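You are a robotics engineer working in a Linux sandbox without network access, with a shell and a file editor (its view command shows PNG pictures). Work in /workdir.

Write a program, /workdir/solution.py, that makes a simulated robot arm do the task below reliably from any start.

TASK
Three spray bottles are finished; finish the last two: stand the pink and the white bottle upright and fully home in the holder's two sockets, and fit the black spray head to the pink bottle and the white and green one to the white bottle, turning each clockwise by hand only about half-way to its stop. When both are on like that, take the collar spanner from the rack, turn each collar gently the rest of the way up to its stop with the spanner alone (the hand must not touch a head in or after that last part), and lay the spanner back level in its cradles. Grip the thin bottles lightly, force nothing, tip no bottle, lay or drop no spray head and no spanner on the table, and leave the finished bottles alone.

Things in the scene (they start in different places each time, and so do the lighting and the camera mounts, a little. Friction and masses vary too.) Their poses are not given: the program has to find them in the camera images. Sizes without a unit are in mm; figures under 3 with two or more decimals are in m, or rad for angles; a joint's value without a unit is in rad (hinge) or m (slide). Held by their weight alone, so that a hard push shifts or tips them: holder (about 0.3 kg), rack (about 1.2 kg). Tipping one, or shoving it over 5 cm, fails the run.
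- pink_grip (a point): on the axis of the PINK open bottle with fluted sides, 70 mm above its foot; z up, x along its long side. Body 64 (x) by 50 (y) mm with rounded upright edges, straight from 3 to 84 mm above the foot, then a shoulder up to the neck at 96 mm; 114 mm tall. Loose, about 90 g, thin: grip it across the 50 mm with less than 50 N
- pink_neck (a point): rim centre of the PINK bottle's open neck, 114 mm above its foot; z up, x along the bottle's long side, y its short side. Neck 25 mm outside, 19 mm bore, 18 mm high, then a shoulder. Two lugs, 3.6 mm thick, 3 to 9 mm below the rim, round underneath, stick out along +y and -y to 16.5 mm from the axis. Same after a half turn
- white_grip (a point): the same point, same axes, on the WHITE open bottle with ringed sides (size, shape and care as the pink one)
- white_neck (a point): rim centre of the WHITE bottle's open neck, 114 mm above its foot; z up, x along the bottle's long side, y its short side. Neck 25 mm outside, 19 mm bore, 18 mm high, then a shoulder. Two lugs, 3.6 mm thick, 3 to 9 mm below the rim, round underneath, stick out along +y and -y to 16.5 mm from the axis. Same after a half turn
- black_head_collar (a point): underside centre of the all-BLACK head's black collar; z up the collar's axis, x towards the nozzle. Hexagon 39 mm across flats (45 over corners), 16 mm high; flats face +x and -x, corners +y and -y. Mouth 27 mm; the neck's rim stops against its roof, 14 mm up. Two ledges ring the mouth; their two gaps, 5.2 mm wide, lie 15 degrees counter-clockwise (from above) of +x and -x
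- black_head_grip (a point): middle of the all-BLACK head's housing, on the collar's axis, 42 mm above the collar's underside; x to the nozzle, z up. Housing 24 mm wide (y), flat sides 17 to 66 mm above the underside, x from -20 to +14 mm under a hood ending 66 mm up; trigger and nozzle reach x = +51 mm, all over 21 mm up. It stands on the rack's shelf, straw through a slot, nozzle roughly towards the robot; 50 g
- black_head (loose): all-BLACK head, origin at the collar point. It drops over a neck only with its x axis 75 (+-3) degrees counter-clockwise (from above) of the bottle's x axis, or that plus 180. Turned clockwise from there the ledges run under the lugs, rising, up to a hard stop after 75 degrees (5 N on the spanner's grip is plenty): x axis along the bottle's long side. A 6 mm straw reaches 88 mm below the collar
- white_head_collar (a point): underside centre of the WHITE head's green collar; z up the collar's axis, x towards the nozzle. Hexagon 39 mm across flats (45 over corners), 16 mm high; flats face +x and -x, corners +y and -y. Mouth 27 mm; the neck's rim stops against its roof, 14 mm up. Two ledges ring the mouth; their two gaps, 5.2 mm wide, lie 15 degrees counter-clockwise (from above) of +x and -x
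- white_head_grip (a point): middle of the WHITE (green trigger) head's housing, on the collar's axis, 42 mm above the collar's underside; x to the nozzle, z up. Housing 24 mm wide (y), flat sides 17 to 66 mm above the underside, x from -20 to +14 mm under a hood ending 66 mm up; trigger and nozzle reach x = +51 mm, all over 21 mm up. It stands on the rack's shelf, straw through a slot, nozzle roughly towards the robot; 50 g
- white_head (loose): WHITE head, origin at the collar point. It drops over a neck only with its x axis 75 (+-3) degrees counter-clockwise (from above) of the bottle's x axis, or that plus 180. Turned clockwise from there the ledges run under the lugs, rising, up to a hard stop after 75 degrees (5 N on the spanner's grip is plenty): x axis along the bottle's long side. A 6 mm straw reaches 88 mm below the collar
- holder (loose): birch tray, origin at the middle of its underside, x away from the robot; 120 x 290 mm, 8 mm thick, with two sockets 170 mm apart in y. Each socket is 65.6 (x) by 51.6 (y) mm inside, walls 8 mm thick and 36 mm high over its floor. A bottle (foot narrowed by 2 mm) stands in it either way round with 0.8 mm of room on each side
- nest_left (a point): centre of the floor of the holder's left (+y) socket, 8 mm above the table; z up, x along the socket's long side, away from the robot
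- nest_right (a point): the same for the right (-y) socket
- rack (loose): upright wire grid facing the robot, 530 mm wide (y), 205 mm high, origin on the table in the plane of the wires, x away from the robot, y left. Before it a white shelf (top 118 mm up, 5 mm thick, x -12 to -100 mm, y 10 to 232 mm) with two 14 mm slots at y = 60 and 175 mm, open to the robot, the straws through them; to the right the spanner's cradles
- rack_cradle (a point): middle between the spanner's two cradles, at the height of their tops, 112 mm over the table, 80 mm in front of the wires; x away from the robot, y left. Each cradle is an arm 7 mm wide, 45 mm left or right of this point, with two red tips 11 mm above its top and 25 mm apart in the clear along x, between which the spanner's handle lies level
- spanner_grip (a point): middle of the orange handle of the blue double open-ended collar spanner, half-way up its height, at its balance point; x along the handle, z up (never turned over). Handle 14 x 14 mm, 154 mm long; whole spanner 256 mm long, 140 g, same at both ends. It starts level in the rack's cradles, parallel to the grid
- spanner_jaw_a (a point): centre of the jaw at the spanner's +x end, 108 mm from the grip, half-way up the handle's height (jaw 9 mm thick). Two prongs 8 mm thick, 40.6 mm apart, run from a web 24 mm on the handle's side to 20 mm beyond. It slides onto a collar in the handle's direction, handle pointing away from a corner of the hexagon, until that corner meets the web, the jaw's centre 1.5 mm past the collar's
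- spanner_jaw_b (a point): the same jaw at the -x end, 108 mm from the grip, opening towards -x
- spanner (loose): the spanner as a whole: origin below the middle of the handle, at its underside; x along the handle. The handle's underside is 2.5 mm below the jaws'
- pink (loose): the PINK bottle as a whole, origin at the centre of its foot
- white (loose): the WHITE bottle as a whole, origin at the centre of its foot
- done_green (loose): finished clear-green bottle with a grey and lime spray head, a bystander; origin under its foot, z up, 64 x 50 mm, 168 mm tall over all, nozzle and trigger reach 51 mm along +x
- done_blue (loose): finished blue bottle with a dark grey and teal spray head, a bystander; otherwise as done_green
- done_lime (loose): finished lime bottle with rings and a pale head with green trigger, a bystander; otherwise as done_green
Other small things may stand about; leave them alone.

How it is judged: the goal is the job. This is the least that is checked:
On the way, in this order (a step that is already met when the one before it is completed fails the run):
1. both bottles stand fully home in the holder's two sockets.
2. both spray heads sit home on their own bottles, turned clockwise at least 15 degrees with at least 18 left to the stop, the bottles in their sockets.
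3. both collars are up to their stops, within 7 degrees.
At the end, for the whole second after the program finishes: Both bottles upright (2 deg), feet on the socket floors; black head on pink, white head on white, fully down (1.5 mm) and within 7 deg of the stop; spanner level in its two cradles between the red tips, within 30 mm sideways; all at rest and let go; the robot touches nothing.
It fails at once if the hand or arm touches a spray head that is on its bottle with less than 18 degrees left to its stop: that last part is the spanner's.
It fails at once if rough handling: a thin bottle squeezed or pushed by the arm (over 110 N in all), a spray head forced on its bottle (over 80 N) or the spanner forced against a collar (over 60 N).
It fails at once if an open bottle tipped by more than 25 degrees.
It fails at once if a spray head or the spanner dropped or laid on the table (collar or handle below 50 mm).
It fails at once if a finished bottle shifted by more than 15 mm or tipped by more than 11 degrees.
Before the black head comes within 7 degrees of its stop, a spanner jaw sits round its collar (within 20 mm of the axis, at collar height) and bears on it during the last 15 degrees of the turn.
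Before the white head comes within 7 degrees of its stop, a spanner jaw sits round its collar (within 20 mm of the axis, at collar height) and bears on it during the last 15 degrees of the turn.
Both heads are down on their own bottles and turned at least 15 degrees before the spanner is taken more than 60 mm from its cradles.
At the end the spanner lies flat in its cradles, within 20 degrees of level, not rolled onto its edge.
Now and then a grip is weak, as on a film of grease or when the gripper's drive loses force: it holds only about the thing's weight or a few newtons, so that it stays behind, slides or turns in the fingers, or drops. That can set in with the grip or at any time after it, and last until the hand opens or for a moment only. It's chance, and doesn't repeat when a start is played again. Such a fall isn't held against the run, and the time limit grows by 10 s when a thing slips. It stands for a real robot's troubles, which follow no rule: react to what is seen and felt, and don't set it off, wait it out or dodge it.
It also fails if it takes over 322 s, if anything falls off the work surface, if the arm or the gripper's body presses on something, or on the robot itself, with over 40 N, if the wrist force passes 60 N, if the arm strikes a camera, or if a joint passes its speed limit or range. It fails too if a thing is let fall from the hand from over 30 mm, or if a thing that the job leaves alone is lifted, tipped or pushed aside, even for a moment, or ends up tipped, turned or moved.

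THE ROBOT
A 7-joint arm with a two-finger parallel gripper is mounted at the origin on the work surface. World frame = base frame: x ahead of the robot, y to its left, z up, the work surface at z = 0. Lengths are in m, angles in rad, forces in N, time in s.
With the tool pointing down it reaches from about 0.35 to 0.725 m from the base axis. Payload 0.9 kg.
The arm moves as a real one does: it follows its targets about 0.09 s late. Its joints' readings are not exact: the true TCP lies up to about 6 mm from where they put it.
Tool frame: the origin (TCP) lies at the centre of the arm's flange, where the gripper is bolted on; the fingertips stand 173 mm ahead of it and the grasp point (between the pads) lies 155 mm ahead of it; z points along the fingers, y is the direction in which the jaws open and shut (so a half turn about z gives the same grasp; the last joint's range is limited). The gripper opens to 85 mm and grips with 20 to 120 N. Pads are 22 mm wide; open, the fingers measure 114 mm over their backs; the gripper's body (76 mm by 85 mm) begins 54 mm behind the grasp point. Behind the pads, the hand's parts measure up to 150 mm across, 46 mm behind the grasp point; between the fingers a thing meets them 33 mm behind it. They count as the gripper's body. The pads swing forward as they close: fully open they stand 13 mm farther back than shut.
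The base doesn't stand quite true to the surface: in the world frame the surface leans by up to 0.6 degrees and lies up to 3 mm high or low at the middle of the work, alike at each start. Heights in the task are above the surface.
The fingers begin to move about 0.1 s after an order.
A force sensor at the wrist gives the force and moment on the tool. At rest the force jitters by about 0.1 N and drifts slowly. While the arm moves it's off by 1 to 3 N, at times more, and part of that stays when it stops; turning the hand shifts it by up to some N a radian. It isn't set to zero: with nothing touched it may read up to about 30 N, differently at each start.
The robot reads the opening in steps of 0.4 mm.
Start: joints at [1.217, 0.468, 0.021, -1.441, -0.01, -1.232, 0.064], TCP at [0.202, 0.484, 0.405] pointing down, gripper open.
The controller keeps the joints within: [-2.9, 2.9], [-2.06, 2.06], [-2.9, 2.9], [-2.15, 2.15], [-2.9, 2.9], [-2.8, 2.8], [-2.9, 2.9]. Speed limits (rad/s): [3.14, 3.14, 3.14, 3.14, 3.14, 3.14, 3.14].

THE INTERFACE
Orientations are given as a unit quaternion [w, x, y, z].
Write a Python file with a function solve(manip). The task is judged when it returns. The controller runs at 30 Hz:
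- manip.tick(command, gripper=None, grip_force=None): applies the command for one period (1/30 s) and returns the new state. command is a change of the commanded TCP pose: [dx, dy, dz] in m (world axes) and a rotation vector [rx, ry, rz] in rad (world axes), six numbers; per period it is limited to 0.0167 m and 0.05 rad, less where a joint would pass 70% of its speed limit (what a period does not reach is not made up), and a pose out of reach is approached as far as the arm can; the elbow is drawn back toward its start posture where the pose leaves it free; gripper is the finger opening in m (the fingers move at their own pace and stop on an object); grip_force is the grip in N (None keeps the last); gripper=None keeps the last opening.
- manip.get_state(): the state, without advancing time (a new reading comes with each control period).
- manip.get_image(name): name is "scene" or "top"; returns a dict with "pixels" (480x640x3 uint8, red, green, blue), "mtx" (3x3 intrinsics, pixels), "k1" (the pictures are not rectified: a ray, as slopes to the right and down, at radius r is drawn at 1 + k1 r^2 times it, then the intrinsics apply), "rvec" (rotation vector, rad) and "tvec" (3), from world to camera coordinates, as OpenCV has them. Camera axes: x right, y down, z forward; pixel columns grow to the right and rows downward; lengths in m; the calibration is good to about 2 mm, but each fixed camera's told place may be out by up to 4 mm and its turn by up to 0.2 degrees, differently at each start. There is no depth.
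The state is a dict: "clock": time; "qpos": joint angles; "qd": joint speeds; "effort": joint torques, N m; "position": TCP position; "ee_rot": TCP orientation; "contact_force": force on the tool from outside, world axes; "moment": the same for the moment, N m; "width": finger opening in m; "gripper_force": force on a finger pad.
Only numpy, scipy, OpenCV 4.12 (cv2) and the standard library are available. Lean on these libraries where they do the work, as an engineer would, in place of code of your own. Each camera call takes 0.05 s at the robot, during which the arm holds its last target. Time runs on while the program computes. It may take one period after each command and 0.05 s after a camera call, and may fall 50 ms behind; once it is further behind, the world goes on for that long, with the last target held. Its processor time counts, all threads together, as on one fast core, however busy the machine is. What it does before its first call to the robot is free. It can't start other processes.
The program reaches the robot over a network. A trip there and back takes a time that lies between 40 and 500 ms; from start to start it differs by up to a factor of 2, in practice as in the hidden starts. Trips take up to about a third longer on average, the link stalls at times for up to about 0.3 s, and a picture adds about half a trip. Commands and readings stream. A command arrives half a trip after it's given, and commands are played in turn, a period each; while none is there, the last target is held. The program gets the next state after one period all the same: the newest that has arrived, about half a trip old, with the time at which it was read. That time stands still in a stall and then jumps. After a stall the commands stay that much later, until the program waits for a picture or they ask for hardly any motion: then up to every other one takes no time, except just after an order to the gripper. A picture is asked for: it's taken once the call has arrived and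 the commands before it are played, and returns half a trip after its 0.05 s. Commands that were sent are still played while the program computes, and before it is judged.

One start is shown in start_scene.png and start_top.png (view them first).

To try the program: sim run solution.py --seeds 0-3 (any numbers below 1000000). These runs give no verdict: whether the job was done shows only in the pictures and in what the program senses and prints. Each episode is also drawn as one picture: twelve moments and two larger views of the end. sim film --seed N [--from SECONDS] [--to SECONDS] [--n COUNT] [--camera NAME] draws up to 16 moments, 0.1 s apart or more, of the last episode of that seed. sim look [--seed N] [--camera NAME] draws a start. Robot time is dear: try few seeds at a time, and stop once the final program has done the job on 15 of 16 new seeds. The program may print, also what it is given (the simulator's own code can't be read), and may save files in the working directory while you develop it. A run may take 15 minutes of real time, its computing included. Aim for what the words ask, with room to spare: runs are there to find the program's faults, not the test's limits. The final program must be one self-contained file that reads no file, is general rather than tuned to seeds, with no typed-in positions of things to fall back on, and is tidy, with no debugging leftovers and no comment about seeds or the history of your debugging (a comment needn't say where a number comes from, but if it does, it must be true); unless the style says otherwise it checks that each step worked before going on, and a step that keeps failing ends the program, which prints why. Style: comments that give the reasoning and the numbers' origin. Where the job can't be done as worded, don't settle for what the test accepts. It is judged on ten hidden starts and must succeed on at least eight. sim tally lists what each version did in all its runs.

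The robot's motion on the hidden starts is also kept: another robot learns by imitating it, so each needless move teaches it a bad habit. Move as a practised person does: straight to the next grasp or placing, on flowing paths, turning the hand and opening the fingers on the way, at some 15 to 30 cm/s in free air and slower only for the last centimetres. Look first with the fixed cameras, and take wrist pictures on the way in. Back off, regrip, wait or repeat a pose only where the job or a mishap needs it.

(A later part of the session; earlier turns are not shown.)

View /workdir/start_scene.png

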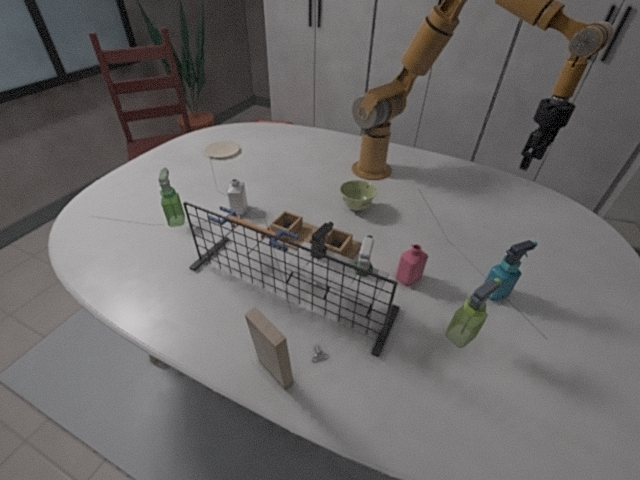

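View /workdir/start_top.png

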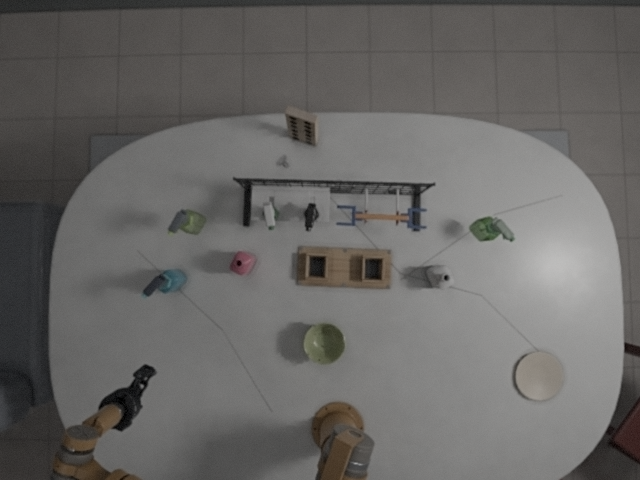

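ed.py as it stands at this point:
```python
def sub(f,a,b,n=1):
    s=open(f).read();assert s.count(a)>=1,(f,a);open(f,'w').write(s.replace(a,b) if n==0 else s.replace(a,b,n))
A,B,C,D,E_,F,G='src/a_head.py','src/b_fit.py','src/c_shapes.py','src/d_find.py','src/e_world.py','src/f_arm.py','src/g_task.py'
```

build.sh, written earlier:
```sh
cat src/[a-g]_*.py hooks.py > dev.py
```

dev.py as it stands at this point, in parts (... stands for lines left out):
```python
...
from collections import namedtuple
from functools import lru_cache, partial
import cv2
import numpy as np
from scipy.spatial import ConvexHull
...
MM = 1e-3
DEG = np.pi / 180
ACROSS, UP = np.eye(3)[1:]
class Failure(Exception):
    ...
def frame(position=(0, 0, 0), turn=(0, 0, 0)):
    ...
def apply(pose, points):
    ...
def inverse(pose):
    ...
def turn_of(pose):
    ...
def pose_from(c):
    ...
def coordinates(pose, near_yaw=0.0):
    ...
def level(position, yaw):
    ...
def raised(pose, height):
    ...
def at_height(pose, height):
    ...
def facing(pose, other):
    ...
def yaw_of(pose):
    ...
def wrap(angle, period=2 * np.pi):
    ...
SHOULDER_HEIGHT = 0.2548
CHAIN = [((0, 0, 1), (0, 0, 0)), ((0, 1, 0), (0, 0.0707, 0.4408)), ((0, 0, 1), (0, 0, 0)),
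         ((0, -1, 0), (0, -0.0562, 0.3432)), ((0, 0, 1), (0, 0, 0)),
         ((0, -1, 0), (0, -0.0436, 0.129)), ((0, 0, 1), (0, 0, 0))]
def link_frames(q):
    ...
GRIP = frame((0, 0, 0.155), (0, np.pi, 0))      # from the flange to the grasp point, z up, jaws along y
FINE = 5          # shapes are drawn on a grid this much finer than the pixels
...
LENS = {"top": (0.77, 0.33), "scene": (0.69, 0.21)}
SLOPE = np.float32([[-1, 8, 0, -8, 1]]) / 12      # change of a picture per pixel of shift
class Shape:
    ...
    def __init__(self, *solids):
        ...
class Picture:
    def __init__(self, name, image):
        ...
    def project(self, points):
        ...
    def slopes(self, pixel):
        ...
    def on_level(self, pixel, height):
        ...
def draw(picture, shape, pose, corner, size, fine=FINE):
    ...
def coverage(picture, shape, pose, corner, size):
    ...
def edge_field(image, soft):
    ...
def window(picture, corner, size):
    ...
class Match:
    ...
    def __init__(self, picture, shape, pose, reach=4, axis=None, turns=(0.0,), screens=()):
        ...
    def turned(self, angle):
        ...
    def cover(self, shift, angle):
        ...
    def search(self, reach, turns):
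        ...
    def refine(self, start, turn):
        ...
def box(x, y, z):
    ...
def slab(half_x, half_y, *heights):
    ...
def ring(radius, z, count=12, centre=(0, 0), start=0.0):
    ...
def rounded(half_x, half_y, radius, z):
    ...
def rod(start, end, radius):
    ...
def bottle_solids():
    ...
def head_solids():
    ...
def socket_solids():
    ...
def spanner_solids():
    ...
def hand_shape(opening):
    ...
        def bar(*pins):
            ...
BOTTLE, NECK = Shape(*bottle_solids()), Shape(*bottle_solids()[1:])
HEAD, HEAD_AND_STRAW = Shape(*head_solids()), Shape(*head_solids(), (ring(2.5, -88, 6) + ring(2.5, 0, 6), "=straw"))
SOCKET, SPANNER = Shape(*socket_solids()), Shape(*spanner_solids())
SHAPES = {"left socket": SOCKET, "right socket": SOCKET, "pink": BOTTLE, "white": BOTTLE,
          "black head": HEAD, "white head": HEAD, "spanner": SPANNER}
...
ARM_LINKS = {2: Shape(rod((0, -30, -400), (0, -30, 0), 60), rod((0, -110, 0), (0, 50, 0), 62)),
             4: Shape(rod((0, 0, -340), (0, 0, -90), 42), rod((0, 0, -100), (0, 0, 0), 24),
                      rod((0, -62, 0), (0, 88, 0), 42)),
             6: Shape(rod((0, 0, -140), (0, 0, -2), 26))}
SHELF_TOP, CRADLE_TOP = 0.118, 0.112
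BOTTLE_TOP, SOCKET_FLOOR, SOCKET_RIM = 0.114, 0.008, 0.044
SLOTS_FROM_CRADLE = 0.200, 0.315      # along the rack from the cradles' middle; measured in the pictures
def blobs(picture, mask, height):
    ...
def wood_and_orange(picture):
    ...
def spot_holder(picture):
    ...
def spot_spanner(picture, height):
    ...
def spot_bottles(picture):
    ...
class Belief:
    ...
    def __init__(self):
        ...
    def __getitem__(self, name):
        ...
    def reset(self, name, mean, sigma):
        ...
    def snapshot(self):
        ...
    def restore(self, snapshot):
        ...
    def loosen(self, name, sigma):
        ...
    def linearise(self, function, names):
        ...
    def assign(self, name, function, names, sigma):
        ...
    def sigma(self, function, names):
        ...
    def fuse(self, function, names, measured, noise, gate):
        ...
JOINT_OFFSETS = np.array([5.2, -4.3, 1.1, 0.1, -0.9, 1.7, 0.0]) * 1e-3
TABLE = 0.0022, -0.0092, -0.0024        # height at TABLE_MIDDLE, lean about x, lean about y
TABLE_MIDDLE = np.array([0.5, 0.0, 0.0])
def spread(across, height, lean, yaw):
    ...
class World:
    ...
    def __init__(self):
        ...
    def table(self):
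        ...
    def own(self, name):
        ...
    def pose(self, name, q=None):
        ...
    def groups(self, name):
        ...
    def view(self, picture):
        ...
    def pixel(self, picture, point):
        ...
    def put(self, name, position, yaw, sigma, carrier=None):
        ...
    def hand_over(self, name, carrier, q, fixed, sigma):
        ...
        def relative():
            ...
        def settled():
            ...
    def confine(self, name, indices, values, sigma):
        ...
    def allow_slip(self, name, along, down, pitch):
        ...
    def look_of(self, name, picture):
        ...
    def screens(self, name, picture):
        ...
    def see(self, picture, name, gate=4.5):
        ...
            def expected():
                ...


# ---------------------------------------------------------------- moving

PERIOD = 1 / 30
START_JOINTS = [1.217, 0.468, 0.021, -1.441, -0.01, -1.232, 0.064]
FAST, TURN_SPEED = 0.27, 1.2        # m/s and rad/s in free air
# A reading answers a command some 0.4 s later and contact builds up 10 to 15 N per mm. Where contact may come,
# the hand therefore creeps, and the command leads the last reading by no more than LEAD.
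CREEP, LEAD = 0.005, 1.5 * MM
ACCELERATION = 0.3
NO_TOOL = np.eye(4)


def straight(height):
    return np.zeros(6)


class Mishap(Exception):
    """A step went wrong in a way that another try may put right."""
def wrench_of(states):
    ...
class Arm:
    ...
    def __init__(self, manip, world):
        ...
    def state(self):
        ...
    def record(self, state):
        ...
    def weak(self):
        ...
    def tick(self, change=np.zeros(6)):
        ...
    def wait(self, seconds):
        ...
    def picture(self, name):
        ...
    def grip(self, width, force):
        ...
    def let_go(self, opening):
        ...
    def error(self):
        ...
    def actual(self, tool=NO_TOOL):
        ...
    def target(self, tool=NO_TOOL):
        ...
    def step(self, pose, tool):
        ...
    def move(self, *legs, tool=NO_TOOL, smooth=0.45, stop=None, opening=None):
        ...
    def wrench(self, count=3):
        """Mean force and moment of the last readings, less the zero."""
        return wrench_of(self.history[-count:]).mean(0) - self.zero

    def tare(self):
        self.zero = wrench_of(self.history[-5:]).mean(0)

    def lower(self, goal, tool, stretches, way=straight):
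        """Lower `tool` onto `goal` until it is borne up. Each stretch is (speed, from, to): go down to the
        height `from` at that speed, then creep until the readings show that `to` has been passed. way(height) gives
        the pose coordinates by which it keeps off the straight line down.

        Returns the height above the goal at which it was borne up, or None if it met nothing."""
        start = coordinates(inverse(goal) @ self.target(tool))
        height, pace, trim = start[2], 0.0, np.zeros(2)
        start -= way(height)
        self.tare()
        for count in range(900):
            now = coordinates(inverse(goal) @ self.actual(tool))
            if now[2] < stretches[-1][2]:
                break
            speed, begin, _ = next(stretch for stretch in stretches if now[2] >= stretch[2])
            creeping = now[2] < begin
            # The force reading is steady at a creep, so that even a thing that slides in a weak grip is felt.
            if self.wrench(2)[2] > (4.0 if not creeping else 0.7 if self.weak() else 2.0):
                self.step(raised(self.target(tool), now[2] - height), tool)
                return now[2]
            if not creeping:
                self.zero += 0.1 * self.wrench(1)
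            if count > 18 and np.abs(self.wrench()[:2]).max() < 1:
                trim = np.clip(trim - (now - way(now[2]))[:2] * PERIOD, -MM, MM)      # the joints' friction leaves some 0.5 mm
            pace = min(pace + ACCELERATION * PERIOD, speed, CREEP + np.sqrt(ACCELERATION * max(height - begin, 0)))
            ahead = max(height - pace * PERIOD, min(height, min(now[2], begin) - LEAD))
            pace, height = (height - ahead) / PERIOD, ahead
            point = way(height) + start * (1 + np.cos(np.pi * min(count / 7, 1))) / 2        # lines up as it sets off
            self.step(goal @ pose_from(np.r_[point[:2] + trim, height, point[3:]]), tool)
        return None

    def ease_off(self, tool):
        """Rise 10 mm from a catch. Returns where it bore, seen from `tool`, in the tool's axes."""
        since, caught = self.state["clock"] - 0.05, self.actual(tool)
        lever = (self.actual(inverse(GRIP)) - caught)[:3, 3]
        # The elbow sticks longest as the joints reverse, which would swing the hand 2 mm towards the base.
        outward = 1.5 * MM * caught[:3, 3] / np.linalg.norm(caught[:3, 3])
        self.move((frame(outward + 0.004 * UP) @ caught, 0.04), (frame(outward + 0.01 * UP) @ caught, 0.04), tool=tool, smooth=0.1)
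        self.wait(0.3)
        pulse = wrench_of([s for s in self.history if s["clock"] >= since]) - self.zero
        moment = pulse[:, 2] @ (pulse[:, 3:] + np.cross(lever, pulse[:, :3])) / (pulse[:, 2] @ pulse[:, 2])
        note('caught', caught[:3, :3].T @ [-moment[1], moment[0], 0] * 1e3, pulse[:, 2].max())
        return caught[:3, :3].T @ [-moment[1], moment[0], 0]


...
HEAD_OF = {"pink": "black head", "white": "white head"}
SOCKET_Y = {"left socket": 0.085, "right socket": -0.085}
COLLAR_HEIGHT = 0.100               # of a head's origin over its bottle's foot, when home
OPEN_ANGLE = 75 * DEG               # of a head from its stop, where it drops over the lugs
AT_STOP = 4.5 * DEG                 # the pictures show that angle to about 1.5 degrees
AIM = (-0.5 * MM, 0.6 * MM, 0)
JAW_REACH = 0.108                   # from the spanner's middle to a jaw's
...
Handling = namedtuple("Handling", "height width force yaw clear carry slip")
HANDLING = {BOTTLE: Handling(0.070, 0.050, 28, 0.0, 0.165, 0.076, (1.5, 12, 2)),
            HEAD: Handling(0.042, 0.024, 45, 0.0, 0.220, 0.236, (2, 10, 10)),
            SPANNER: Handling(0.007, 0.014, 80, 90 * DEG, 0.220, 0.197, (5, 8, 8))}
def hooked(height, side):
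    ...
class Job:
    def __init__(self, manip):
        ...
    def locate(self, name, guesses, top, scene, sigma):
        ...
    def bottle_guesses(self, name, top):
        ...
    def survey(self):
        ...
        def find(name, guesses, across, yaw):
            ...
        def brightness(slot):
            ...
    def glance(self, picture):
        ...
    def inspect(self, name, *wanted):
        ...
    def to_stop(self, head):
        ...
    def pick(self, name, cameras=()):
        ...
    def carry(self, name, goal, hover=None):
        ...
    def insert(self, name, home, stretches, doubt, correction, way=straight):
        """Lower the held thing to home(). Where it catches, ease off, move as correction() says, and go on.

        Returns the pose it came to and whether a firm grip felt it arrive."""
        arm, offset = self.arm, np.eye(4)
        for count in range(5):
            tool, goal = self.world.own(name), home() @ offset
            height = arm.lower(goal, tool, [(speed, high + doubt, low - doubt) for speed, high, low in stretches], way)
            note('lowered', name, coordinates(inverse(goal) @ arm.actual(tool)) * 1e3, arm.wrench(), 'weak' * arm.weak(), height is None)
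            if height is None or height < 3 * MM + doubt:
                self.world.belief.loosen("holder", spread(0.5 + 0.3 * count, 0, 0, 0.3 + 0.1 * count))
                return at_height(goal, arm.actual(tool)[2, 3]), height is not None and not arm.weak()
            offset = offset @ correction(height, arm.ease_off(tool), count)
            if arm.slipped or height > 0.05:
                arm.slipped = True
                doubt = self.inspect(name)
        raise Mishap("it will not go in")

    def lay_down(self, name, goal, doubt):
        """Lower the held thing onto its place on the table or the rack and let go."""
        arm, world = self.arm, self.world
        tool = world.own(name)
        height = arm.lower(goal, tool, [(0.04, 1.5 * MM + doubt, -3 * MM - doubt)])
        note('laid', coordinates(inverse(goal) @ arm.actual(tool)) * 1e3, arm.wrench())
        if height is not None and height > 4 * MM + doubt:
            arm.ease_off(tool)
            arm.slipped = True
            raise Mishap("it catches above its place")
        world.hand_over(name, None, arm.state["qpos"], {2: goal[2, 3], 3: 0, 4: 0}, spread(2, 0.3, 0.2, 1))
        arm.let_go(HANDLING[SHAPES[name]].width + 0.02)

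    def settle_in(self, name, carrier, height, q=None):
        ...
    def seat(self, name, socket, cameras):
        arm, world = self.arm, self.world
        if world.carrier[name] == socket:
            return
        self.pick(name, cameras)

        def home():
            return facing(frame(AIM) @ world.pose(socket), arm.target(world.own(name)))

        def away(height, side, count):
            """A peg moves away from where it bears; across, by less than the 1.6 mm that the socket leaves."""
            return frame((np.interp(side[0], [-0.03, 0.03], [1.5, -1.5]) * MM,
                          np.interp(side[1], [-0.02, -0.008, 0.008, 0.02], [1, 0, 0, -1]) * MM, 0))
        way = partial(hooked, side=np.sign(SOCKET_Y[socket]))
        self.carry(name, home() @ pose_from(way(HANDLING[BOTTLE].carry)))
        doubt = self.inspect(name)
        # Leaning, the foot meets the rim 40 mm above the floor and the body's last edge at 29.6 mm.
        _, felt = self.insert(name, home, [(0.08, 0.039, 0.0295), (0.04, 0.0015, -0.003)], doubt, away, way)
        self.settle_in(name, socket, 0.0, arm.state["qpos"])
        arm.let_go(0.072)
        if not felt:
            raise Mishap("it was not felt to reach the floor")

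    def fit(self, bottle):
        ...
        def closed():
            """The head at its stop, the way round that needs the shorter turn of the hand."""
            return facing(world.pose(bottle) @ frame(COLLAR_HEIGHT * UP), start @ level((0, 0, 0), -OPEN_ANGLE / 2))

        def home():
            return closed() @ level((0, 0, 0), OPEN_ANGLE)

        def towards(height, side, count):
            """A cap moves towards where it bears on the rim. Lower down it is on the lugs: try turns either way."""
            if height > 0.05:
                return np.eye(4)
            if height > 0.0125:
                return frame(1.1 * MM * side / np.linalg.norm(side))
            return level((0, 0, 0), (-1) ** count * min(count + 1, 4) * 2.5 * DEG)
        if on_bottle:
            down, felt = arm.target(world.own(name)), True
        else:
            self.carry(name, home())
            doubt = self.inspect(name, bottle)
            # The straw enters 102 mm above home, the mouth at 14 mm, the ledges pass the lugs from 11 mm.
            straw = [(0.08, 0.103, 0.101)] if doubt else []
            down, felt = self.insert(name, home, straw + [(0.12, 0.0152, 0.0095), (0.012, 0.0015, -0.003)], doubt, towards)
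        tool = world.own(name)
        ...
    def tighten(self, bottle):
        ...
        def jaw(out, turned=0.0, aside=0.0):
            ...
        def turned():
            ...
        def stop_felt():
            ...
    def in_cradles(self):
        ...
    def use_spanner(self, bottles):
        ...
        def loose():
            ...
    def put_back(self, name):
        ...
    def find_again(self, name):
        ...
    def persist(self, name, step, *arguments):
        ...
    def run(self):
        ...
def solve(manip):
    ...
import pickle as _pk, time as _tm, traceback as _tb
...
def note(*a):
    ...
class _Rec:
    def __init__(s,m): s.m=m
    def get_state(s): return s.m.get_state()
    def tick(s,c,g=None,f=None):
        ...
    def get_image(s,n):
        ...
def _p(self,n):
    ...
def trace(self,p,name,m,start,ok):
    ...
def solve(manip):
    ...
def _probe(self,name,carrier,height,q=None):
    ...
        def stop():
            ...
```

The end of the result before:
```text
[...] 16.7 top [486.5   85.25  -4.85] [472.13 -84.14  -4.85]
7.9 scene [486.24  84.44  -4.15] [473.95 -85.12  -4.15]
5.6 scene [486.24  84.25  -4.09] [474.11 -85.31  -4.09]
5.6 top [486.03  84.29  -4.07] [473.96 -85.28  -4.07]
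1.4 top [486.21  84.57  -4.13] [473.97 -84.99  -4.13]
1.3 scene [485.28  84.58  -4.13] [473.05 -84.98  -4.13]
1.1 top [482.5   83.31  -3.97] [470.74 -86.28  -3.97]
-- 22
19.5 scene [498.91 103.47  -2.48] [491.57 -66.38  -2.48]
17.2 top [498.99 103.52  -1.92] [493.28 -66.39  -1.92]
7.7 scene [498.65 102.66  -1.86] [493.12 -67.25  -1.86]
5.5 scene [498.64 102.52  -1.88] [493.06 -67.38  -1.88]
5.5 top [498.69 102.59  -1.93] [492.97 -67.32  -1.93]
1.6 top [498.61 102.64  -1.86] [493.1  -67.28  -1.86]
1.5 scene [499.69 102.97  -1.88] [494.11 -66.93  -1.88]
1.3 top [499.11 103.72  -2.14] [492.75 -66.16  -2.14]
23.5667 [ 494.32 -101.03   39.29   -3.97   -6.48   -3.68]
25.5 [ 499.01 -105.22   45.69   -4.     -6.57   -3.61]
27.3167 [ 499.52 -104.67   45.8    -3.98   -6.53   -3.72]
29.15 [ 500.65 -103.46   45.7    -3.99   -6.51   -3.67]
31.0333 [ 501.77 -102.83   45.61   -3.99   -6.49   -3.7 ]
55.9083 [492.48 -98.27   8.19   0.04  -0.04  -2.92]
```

```bash
cd /workdir && python3 - <<'E'
from ed import *
s=open(F).read();i=s.index("    def lower(");j=s.index('    def ease_off')
open(F,'w').write(s[:i]+'''    def lower(self, goal, tool, stretches, doubt, way=straight):
        """Lower `tool` onto `goal` until it is borne up, creeping for `doubt` longer at both ends of each stretch.

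        way(height) gives the pose coordinates by which it keeps off the straight line down. Returns its coordinates
        relative to the goal where it was borne up, or None if it met nothing."""
        start = coordinates(inverse(goal) @ self.target(tool))
        height, pace, trim = start[2], 0.0, np.zeros(2)
        start -= way(height)
        self.tare()
        for count in range(900):
            now = coordinates(inverse(goal) @ self.actual(tool))
            stretch = next((stretch for stretch in stretches if now[2] >= stretch.end - doubt), None)
            if stretch is None:
                break
            begin = stretch.begin + doubt
            # The force reading is steady at a creep, so that even a thing that slides in a weak grip is felt.
            limit = stretch.force + 2 if now[2] > begin else 0.7 if self.weak() else stretch.force
            if self.wrench(2)[2] > limit:
                self.step(raised(self.target(tool), now[2] - height), tool)
                return now
            if now[2] > begin:
                self.zero += 0.1 * self.wrench(1)
            if count > 18 and np.abs(self.wrench()[:2]).max() < 1:      # the joints' friction leaves it 0.5 mm off
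                trim = np.clip(trim - (now - way(now[2]))[:2] * PERIOD, -MM, MM)
            pace = min(pace + ACCELERATION * PERIOD, stretch.speed,
                       CREEP + np.sqrt(ACCELERATION * max(height - begin, 0)))
            ahead = max(height - pace * PERIOD, min(height, min(now[2], begin) - stretch.lead))
            pace, height = (height - ahead) / PERIOD, ahead
            point = way(height) + start * (1 + np.cos(np.pi * min(count / 7, 1))) / 2       # lines up as it sets off
            self.step(goal @ pose_from(np.r_[point[:2] + trim, height, point[3:]]), tool)
        return None

'''+s[j:])
sub(F,'''# A reading answers a command some 0.4 s later and contact builds up 10 to 15 N per mm. Where contact may come,
# the hand therefore creeps, and the command leads the last reading by no more than LEAD.
CREEP, LEAD = 0.005, 1.5 * MM
ACCELERATION = 0.3
''','''CREEP, ACCELERATION = 0.005, 0.3
''')
sub(F,'''def straight(height):''','''# A reading answers a command some 0.4 s later and contact builds up 10 to 15 N per mm. So a thing is lowered at
# `speed` only down to the height `begin`. From there, until the readings show that `end` has been passed, it creeps,
# the command leading them by no more than `lead`; an upward `force` means that it is borne up.
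Stretch = namedtuple("Stretch", "speed begin end force lead", defaults=(2.0, 1.5 * MM))


def touchdown(speed):
    return Stretch(speed, 1.2 * MM, -3 * MM, lead=0.9 * MM)


def straight(height):''')
s=open(G).read();i=s.index("        arm, offset = self.arm, np.eye(4)");j=s.index('    def lay_down')
open(G,'w').write(s[:i]+'''        arm, offset = self.arm, np.eye(4)
        for count in range(5):
            tool, goal = self.world.own(name), home() @ offset
            borne = arm.lower(goal, tool, stretches, doubt, way)
            note('lowered', name, coordinates(inverse(goal) @ arm.actual(tool)) * 1e3, arm.wrench(), 'weak' * arm.weak(), borne is None)
            if borne is None or borne[2] < 3 * MM + doubt:
                return at_height(goal, arm.actual(tool)[2, 3]), borne is not None and not arm.weak()
            offset = offset @ correction(borne, arm.ease_off(tool), count)
            self.world.belief.loosen("holder", spread(0.5, 0, 0, 0.3))
            if arm.slipped or borne[2] > 0.05:
                arm.slipped = True
                doubt = self.inspect(name)
        raise Mishap("it will not go in")

'''+s[j:])
sub(G,'''        height = arm.lower(goal, tool, [(0.04, 1.5 * MM + doubt, -3 * MM - doubt)])
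''','''        borne = arm.lower(goal, tool, [touchdown(0.04)], doubt)
''')
sub(G,'if height is not None and height > 4 * MM + doubt:','if borne is not None and borne[2] > 4 * MM + doubt:')
s=open(G).read();i=s.index("        def away(");j=s.index('        way = partial')
open(G,'w').write(s[:i]+'''        def away(borne, side, count):
            """A peg moves away from where it bears. Once hooked in, it has drawn the socket along with it."""
            drawn = borne[:2] if borne[2] < 0.034 else 0
            return frame((*(drawn - 1.3 * MM * np.clip(side[:2] / 0.02, -1, 1)), 0))
'''+s[j:])
sub(G,'''        _, felt = self.insert(name, home, [(0.08, 0.039, 0.0295), (0.04, 0.0015, -0.003)], doubt, away, way)
''','''        # Swinging the holder into line takes up to 3 N.
        stretches = [Stretch(0.08, 0.039, 0.0295, force=5.0), touchdown(0.04)]
        _, felt = self.insert(name, home, stretches, doubt, away, way)
        world.belief.loosen("holder", spread(1.2, 0, 0, 0.8))
''')
sub(G,'''        def towards(height, side, count):''','''        def towards(borne, side, count):''')
sub(G,'''            if height > 0.05:
                return np.eye(4)
            if height > 0.0125:''','''            if borne[2] > 0.05:
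                return np.eye(4)
            if borne[2] > 0.0125:''')
sub(G,'''            straw = [(0.08, 0.103, 0.101)] if doubt else []
            down, felt = self.insert(name, home, straw + [(0.12, 0.0152, 0.0095), (0.012, 0.0015, -0.003)], doubt, towards)
''','''            stretches = [Stretch(0.08, 0.103, 0.101), Stretch(0.12, 0.0152, 0.0095), touchdown(0.012)]
            down, felt = self.insert(name, home, stretches if doubt else stretches[1:], doubt, towards)
            world.belief.loosen("holder", spread(0.3, 0, 0, 0.1))
''')
E
sh build.sh && sim run dev.py --seeds 9-12
```

```text
seed 9: ran (105.1 s, 2.77 s of it while the program computed)
  peaks (forces smoothed over 0.04 s; joint_speed as a share of its limit): {'wrist_N': 23.39, 'joint_speed': 0.51}
  printed:
    5.3 gripped white 0.04998 29.48 [  0.77   0.   -68.05   0.    -3.15   0.  ]
    12.6 lowered white [ 0.65 -0.    0.32 -0.46 -0.44  0.36] [-1.77  1.05  6.48  0.14  0.32  0.  ]  False
    12.6 in left socket [0.18 0.62 0.   0.   0.   0.36]
    16.7 gripped pink 0.05036 28.68 [ -0.48   0.   -70.22   0.    -1.08   0.  ]
    21.4 lowered pink [   0.62    0.1    33.28  -70.89 -114.15   -1.55] [ 1.61 -0.66  5.46 -0.34 -0.4  -0.02]  False
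    22.1 caught [-7.96 -8.78  0.29] 8.476
    23.4 lowered pink [   3.74   -1.48   37.21  -70.64 -115.77    0.18] [-1.43  0.72  5.19 -0.08  0.34 -0.06]  False
    24.1 caught [-28.1  -27.74   1.3 ] 10.06
    26.0 lowered pink [   1.23    1.18   34.43  -70.32 -114.08    0.16] [-1.64 -1.86  7.15 -0.35  0.04 -0.06]  False
    26.6 caught [21.78 18.72 -1.17] 15.94
    27.9 lowered pink [   2.99   -1.4    37.27  -70.77 -115.01    0.16] [ 0.36  0.65  5.42 -0.11 -0.08  0.01]  False
    28.6 caught [-25.7  -28.31   0.95] 10.58
    30.4 lowered pink [   1.43    1.31   34.56  -70.05 -113.96    0.83] [-0.97 -1.96  5.87 -0.44  0.05 -0.07]  False
    31.1 caught [17.29 16.61 -0.81] 14.39
    31.1 MISHAP pink: it will not go in
    35.6 laid [-0.07  0.02  0.32 -0.29  0.59 -0.47] [-0.42  0.39  2.03  0.12  0.06  0.01]
    41.4 FOUND pink [ 528.68 -276.13   -0.46   -0.01   -0.02  566.49]
    45.7 gripped pink 0.04961 31.2 [ -0.5    0.   -70.27   0.    -0.31   0.  ]
    52.7 lowered pink [ 0.82  1.03  0.22  0.93 -1.4  -1.02] [-0.85  0.41  4.25  0.04  0.14  0.04]  False
    52.7 in right socket [ 0.35  1.65  0.    0.    0.   -1.02]
    55.9 gripped black head 0.0235 45.65 [    0.11     0.     -41.98     0.      -0.17 -3141.59]
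    63.3 lowered black head [-0.04  0.64  0.64  1.61 -0.62 -0.45] [ 0.02  0.27  3.36  0.06  0.   -0.  ]  False
    64.9 turned [ 0.12 -0.81  9.96  0.01 -0.05  0.08]
    64.9 in pink [   -0.6     -0.54   100.       0.       0.   -2441.19]
    67.9 gripped white head 0.0235 45.17 [    0.1      0.     -40.92     0.       1.76 -3141.59]
    74.8 lowered white head [-0.27  0.56  0.49  0.36 -0.5  -0.55] [-1.12  0.26  2.85  0.03  0.21 -0.  ]  False
    76.4 turned [-0.38 -0.1   7.76  0.08 -0.04  0.09]
    76.4 in white [   -0.31    -0.5    100.       0.       0.   -2468.35]
    79.4 gripped spanner 0.01268 79.37 [ 0.16  0.   -7.13  0.   -1.04  0.  ]
    82.6 standoff [75.04  0.3  11.96 -0.04 -0.46  1.17] [37.2, 36.7]
    86.7 stop True 6.596 [-0.05  0.4  -0.18  0.04  0.04  0.12] 
    91.9 standoff [45.5   1.25 12.28  0.15  1.23 15.84] [0.9, 36.5]
    95.8 stop True 7.593 [-0.03 -0.01 -0.43  0.07 -0.03  0.1 ] 
    101.8 laid [ 0.02  0.2   0.13  0.07  0.54 -0.55] [-0.47  0.13  2.22  0.03  0.09  0.  ]
    103.6 end 0.428 [1.0, 1.2] [ 5.35 -4.34  1.19  0.09 -0.99  1.72 -0.02] [ 2.07 -9.16 -2.84]
    done
    log 28 fa58
seed 10: ran (81.85 s, 2.03 s of it while the program computed)
  peaks (forces smoothed over 0.04 s; joint_speed as a share of its limit): {'wrist_N': 23.29, 'joint_speed': 0.51}
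  printed:
    5.7 gripped white 0.04961 30.6 [  0.44   0.   -68.15   0.    -2.83   0.  ]
    14.0 lowered white [ 0.58  0.    0.18  0.19 -1.06 -0.05] [-0.16  0.51  2.75  0.09 -0.03  0.  ]  False
    14.0 in left socket [ 0.04  0.57  0.    0.    0.   -0.05]
    18.5 gripped pink 0.05036 28.82 [  0.4    0.   -70.13   0.    -0.71   0.  ]
    26.1 lowered pink [ 1.2   1.11  0.19  0.89 -1.94 -0.43] [-0.46  0.34  3.54 -0.08  0.13  0.08]  False
    26.1 in right socket [ 0.66  1.67  0.    0.    0.   -0.43]
    29.3 gripped black head 0.0235 45.01 [   -0.38     0.     -42.29     0.      -0.41 -3141.59]
    36.8 lowered black head [-0.15  0.54  0.56  1.45 -0.4  -0.45] [ 0.15  0.35  3.4   0.09  0.01 -0.  ]  False
    38.5 turned [ 0.96  0.57  9.24  0.05  0.   -0.21]
    38.5 in pink [   -0.47    -0.51   100.       0.       0.   -2444.84]
    41.4 gripped white head 0.0235 45.46 [   -0.14     0.     -41.19     0.       1.16 -3141.59]
    46.2 lowered white head [ 0.09 -0.13 14.17  0.56 -0.49 -0.38] [-0.42 -0.    2.59  0.02  0.09 -0.01]  False
    46.8 caught [  3.26 -10.88   0.03] 11.53
    50.5 lowered white head [ 0.01 -0.    0.36  0.11 -0.75 -0.44] [-0.65  0.23  3.66  0.04  0.16  0.  ]  False
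    52.0 turned [-0.27  0.44  7.95  0.01  0.26 -0.17]
    52.0 in white [   -1.24    -0.51   100.       0.       0.   -2359.08]
    55.2 gripped spanner 0.01268 79.55 [ 0.19  0.   -7.09  0.   -1.12  0.  ]
    58.6 standoff [75.24  0.4  11.83 -0.12 -2.02  1.81] [37.2, 36.8]
    62.8 stop True 7.017 [0.08 0.32 0.14 0.07 0.1  0.1 ] 
    68.0 standoff [49.83  8.3  12.24 -0.02  1.66 49.23] [1.2, 36.8]
    72.2 stop True 8.073 [-0.19 -0.12 -0.66  0.11 -0.02  0.11] 
    78.6 laid [-0.31  0.4   0.1   0.4   0.71 -0.26] [-0.4   0.92  3.52  0.14  0.09  0.01]
    80.4 end 0.4906 [1.6, -0.4] [ 5.11 -4.14  1.1   0.14 -1.01  1.78 -0.02] [ 2.37 -9.13 -2.54]
    done
    log 27 f043
seed 11: ran (74.98 s, 2.02 s of it while the program computed)
  peaks (forces smoothed over 0.04 s; joint_speed as a share of its limit): {'wrist_N': 22.89, 'joint_speed': 0.53}
  printed:
    5.6 gripped white 0.04961 30.87 [  0.38   0.   -68.71   0.    -2.03   0.  ]
    12.4 lowered white [0.   1.4  0.26 0.5  0.4  1.29] [-2.27  1.35  8.21  0.18  0.43 -0.03]  False
    12.4 in left socket [-0.54  1.96  0.    0.    0.    1.29]
    16.7 gripped pink 0.04961 32.72 [  0.07   0.   -69.68   0.    -0.67   0.  ]
    23.5 lowered pink [ 0.66  0.35  0.21  0.3  -0.75 -0.89] [-1.49  0.6   4.75  0.04  0.25  0.02]  False
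    23.5 in right socket [ 0.1   0.9   0.    0.    0.   -0.89]
    26.6 gripped white head 0.0235 45.93 [   -0.17     0.     -42.09     0.      -0.04 -3141.59]
    33.2 lowered white head [-0.28  0.48  0.64  1.17 -0.02 -0.47] [-0.24  0.16  2.53  0.05  0.04  0.  ]  False
    34.7 turned [-0.21  0.78  8.47  0.07 -0.02  0.04]
    34.7 in white [   -0.24    -0.67   100.       0.       0.   -2461.73]
    37.4 gripped black head 0.0235 44.79 [    0.15     0.     -40.34     0.       2.36 -3141.59]
    44.3 lowered black head [ 0.06 -0.    0.65 -0.02 -0.77 -0.56] [-0.29 -0.04  2.28  0.05  0.06  0.  ]  False
    46.0 turned [-0.36  0.43  7.23  0.05  0.06  0.02]
    46.0 in pink [   -0.18    -0.59   100.       0.       0.   -2461.51]
    48.8 gripped spanner 0.01268 79.38 [ 0.11  0.   -7.    0.   -1.03  0.  ]
    52.1 standoff [75.19  0.04 11.78 -0.14 -3.3  -2.06] [37.6, 36.6]
    56.4 stop True 7.547 [-0.03  0.16 -0.76  0.06  0.06  0.1 ] 
    61.7 standoff [47.56  3.14 12.51  0.05  3.87 30.82] [0.4, 36.7]
    65.9 stop True 8.543 [ 1.11 -0.38  0.81 -0.07 -0.1   0.1 ] 
    71.8 laid [ 0.01  0.18  0.17  0.05  0.53 -0.49] [-0.5   0.23  2.28  0.03  0.09 -0.01]
    73.5 end 0.4472 [0.7, -0.2] [ 5.32 -4.08  1.06 -0.16 -0.82  1.66  0.02] [ 2.2  -9.2  -2.58]
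    done
    log 26 8649
seed 12: stopped at 67.70 s: the force at the wrist passed 60 N (67.7 s, 2.4 s of it while the program computed)
  peaks (forces smoothed over 0.04 s; joint_speed as a share of its limit): {'wrist_N': 63.33, 'joint_speed': 0.37}
  printed:
    6.5 gripped white 0.05036 28.85 [  0.13   0.   -69.11   0.    -1.87   0.  ]
    11.9 lowered white [   0.17   -1.17   32.74   70.29 -114.99    0.78] [ 0.59  2.13  5.99  0.42 -0.32  0.18]  False
    12.6 caught [  3.7  -19.29   0.96] 8.48
    14.2 lowered white [   3.72    1.73   37.26   70.78 -115.8    -0.49] [-0.93 -0.11  6.17  0.21  0.2   0.02]  False
    14.8 caught [-24.6   26.12   0.98] 14.44
    17.2 lowered white [   0.6    -0.79   34.05   70.43 -113.94   -0.15] [-1.65  1.22  5.94  0.24  0.03  0.06]  False
    17.9 caught [ 28.14 -19.86  -1.8 ] 12.88
    19.4 lowered white [   2.44    1.28   37.27   69.93 -114.49   -0.62] [ 1.21 -0.91  5.51 -0.07 -0.25 -0.05]  False
    20.1 caught [-25.13  17.91   1.61] 11.64
    22.3 lowered white [   0.73   -0.93   34.14   70.46 -114.15   -0.02] [-1.46  1.43  5.6   0.27  0.01  0.07]  False
    23.0 caught [ 28.2  -21.    -1.73] 11.73
    23.0 MISHAP white: it will not go in
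    28.1 laid [-0.26 -0.09  0.21 -0.19  0.65 -0.46] [-0.17 -0.3   2.4  -0.    0.04 -0.01]
    34.6 FOUND white [506.98 335.21   0.75   0.01   0.   400.27]
    40.1 gripped white 0.04998 29.64 [ -0.43   0.   -70.11   0.     0.43   0.  ]
    47.7 lowered white [-0.66 -0.89  0.69 -1.77  1.81 -1.66] [-0.18  0.51  2.09  0.16 -0.07  0.03]  False
    47.7 in left socket [-1.19 -0.32  0.    0.    0.   -1.66]
    52.3 gripped pink 0.05036 28.18 [  0.03   0.   -70.14   0.    -0.11   0.  ]
    59.8 lowered pink [-0.57 -0.48  0.61 -0.62  2.69 -1.12] [-0.79  0.47  3.99  0.01  0.12  0.05]  False
    59.8 in right socket [-1.09  0.1   0.    0.    0.   -1.12]
    63.0 gripped white head 0.0235 45.26 [   -0.26     0.     -42.16     0.      -0.41 -3141.59]
    66.7 UNSEEN {'white'}
seed 9 drawn, picture: /workdir/pics/film_51_9.png
seed 10 drawn, picture: /workdir/pics/film_51_10.png
seed 11 drawn, picture: /workdir/pics/film_51_11.png
seed 12 drawn, picture: /workdir/pics/film_51_12.png
4 run
```

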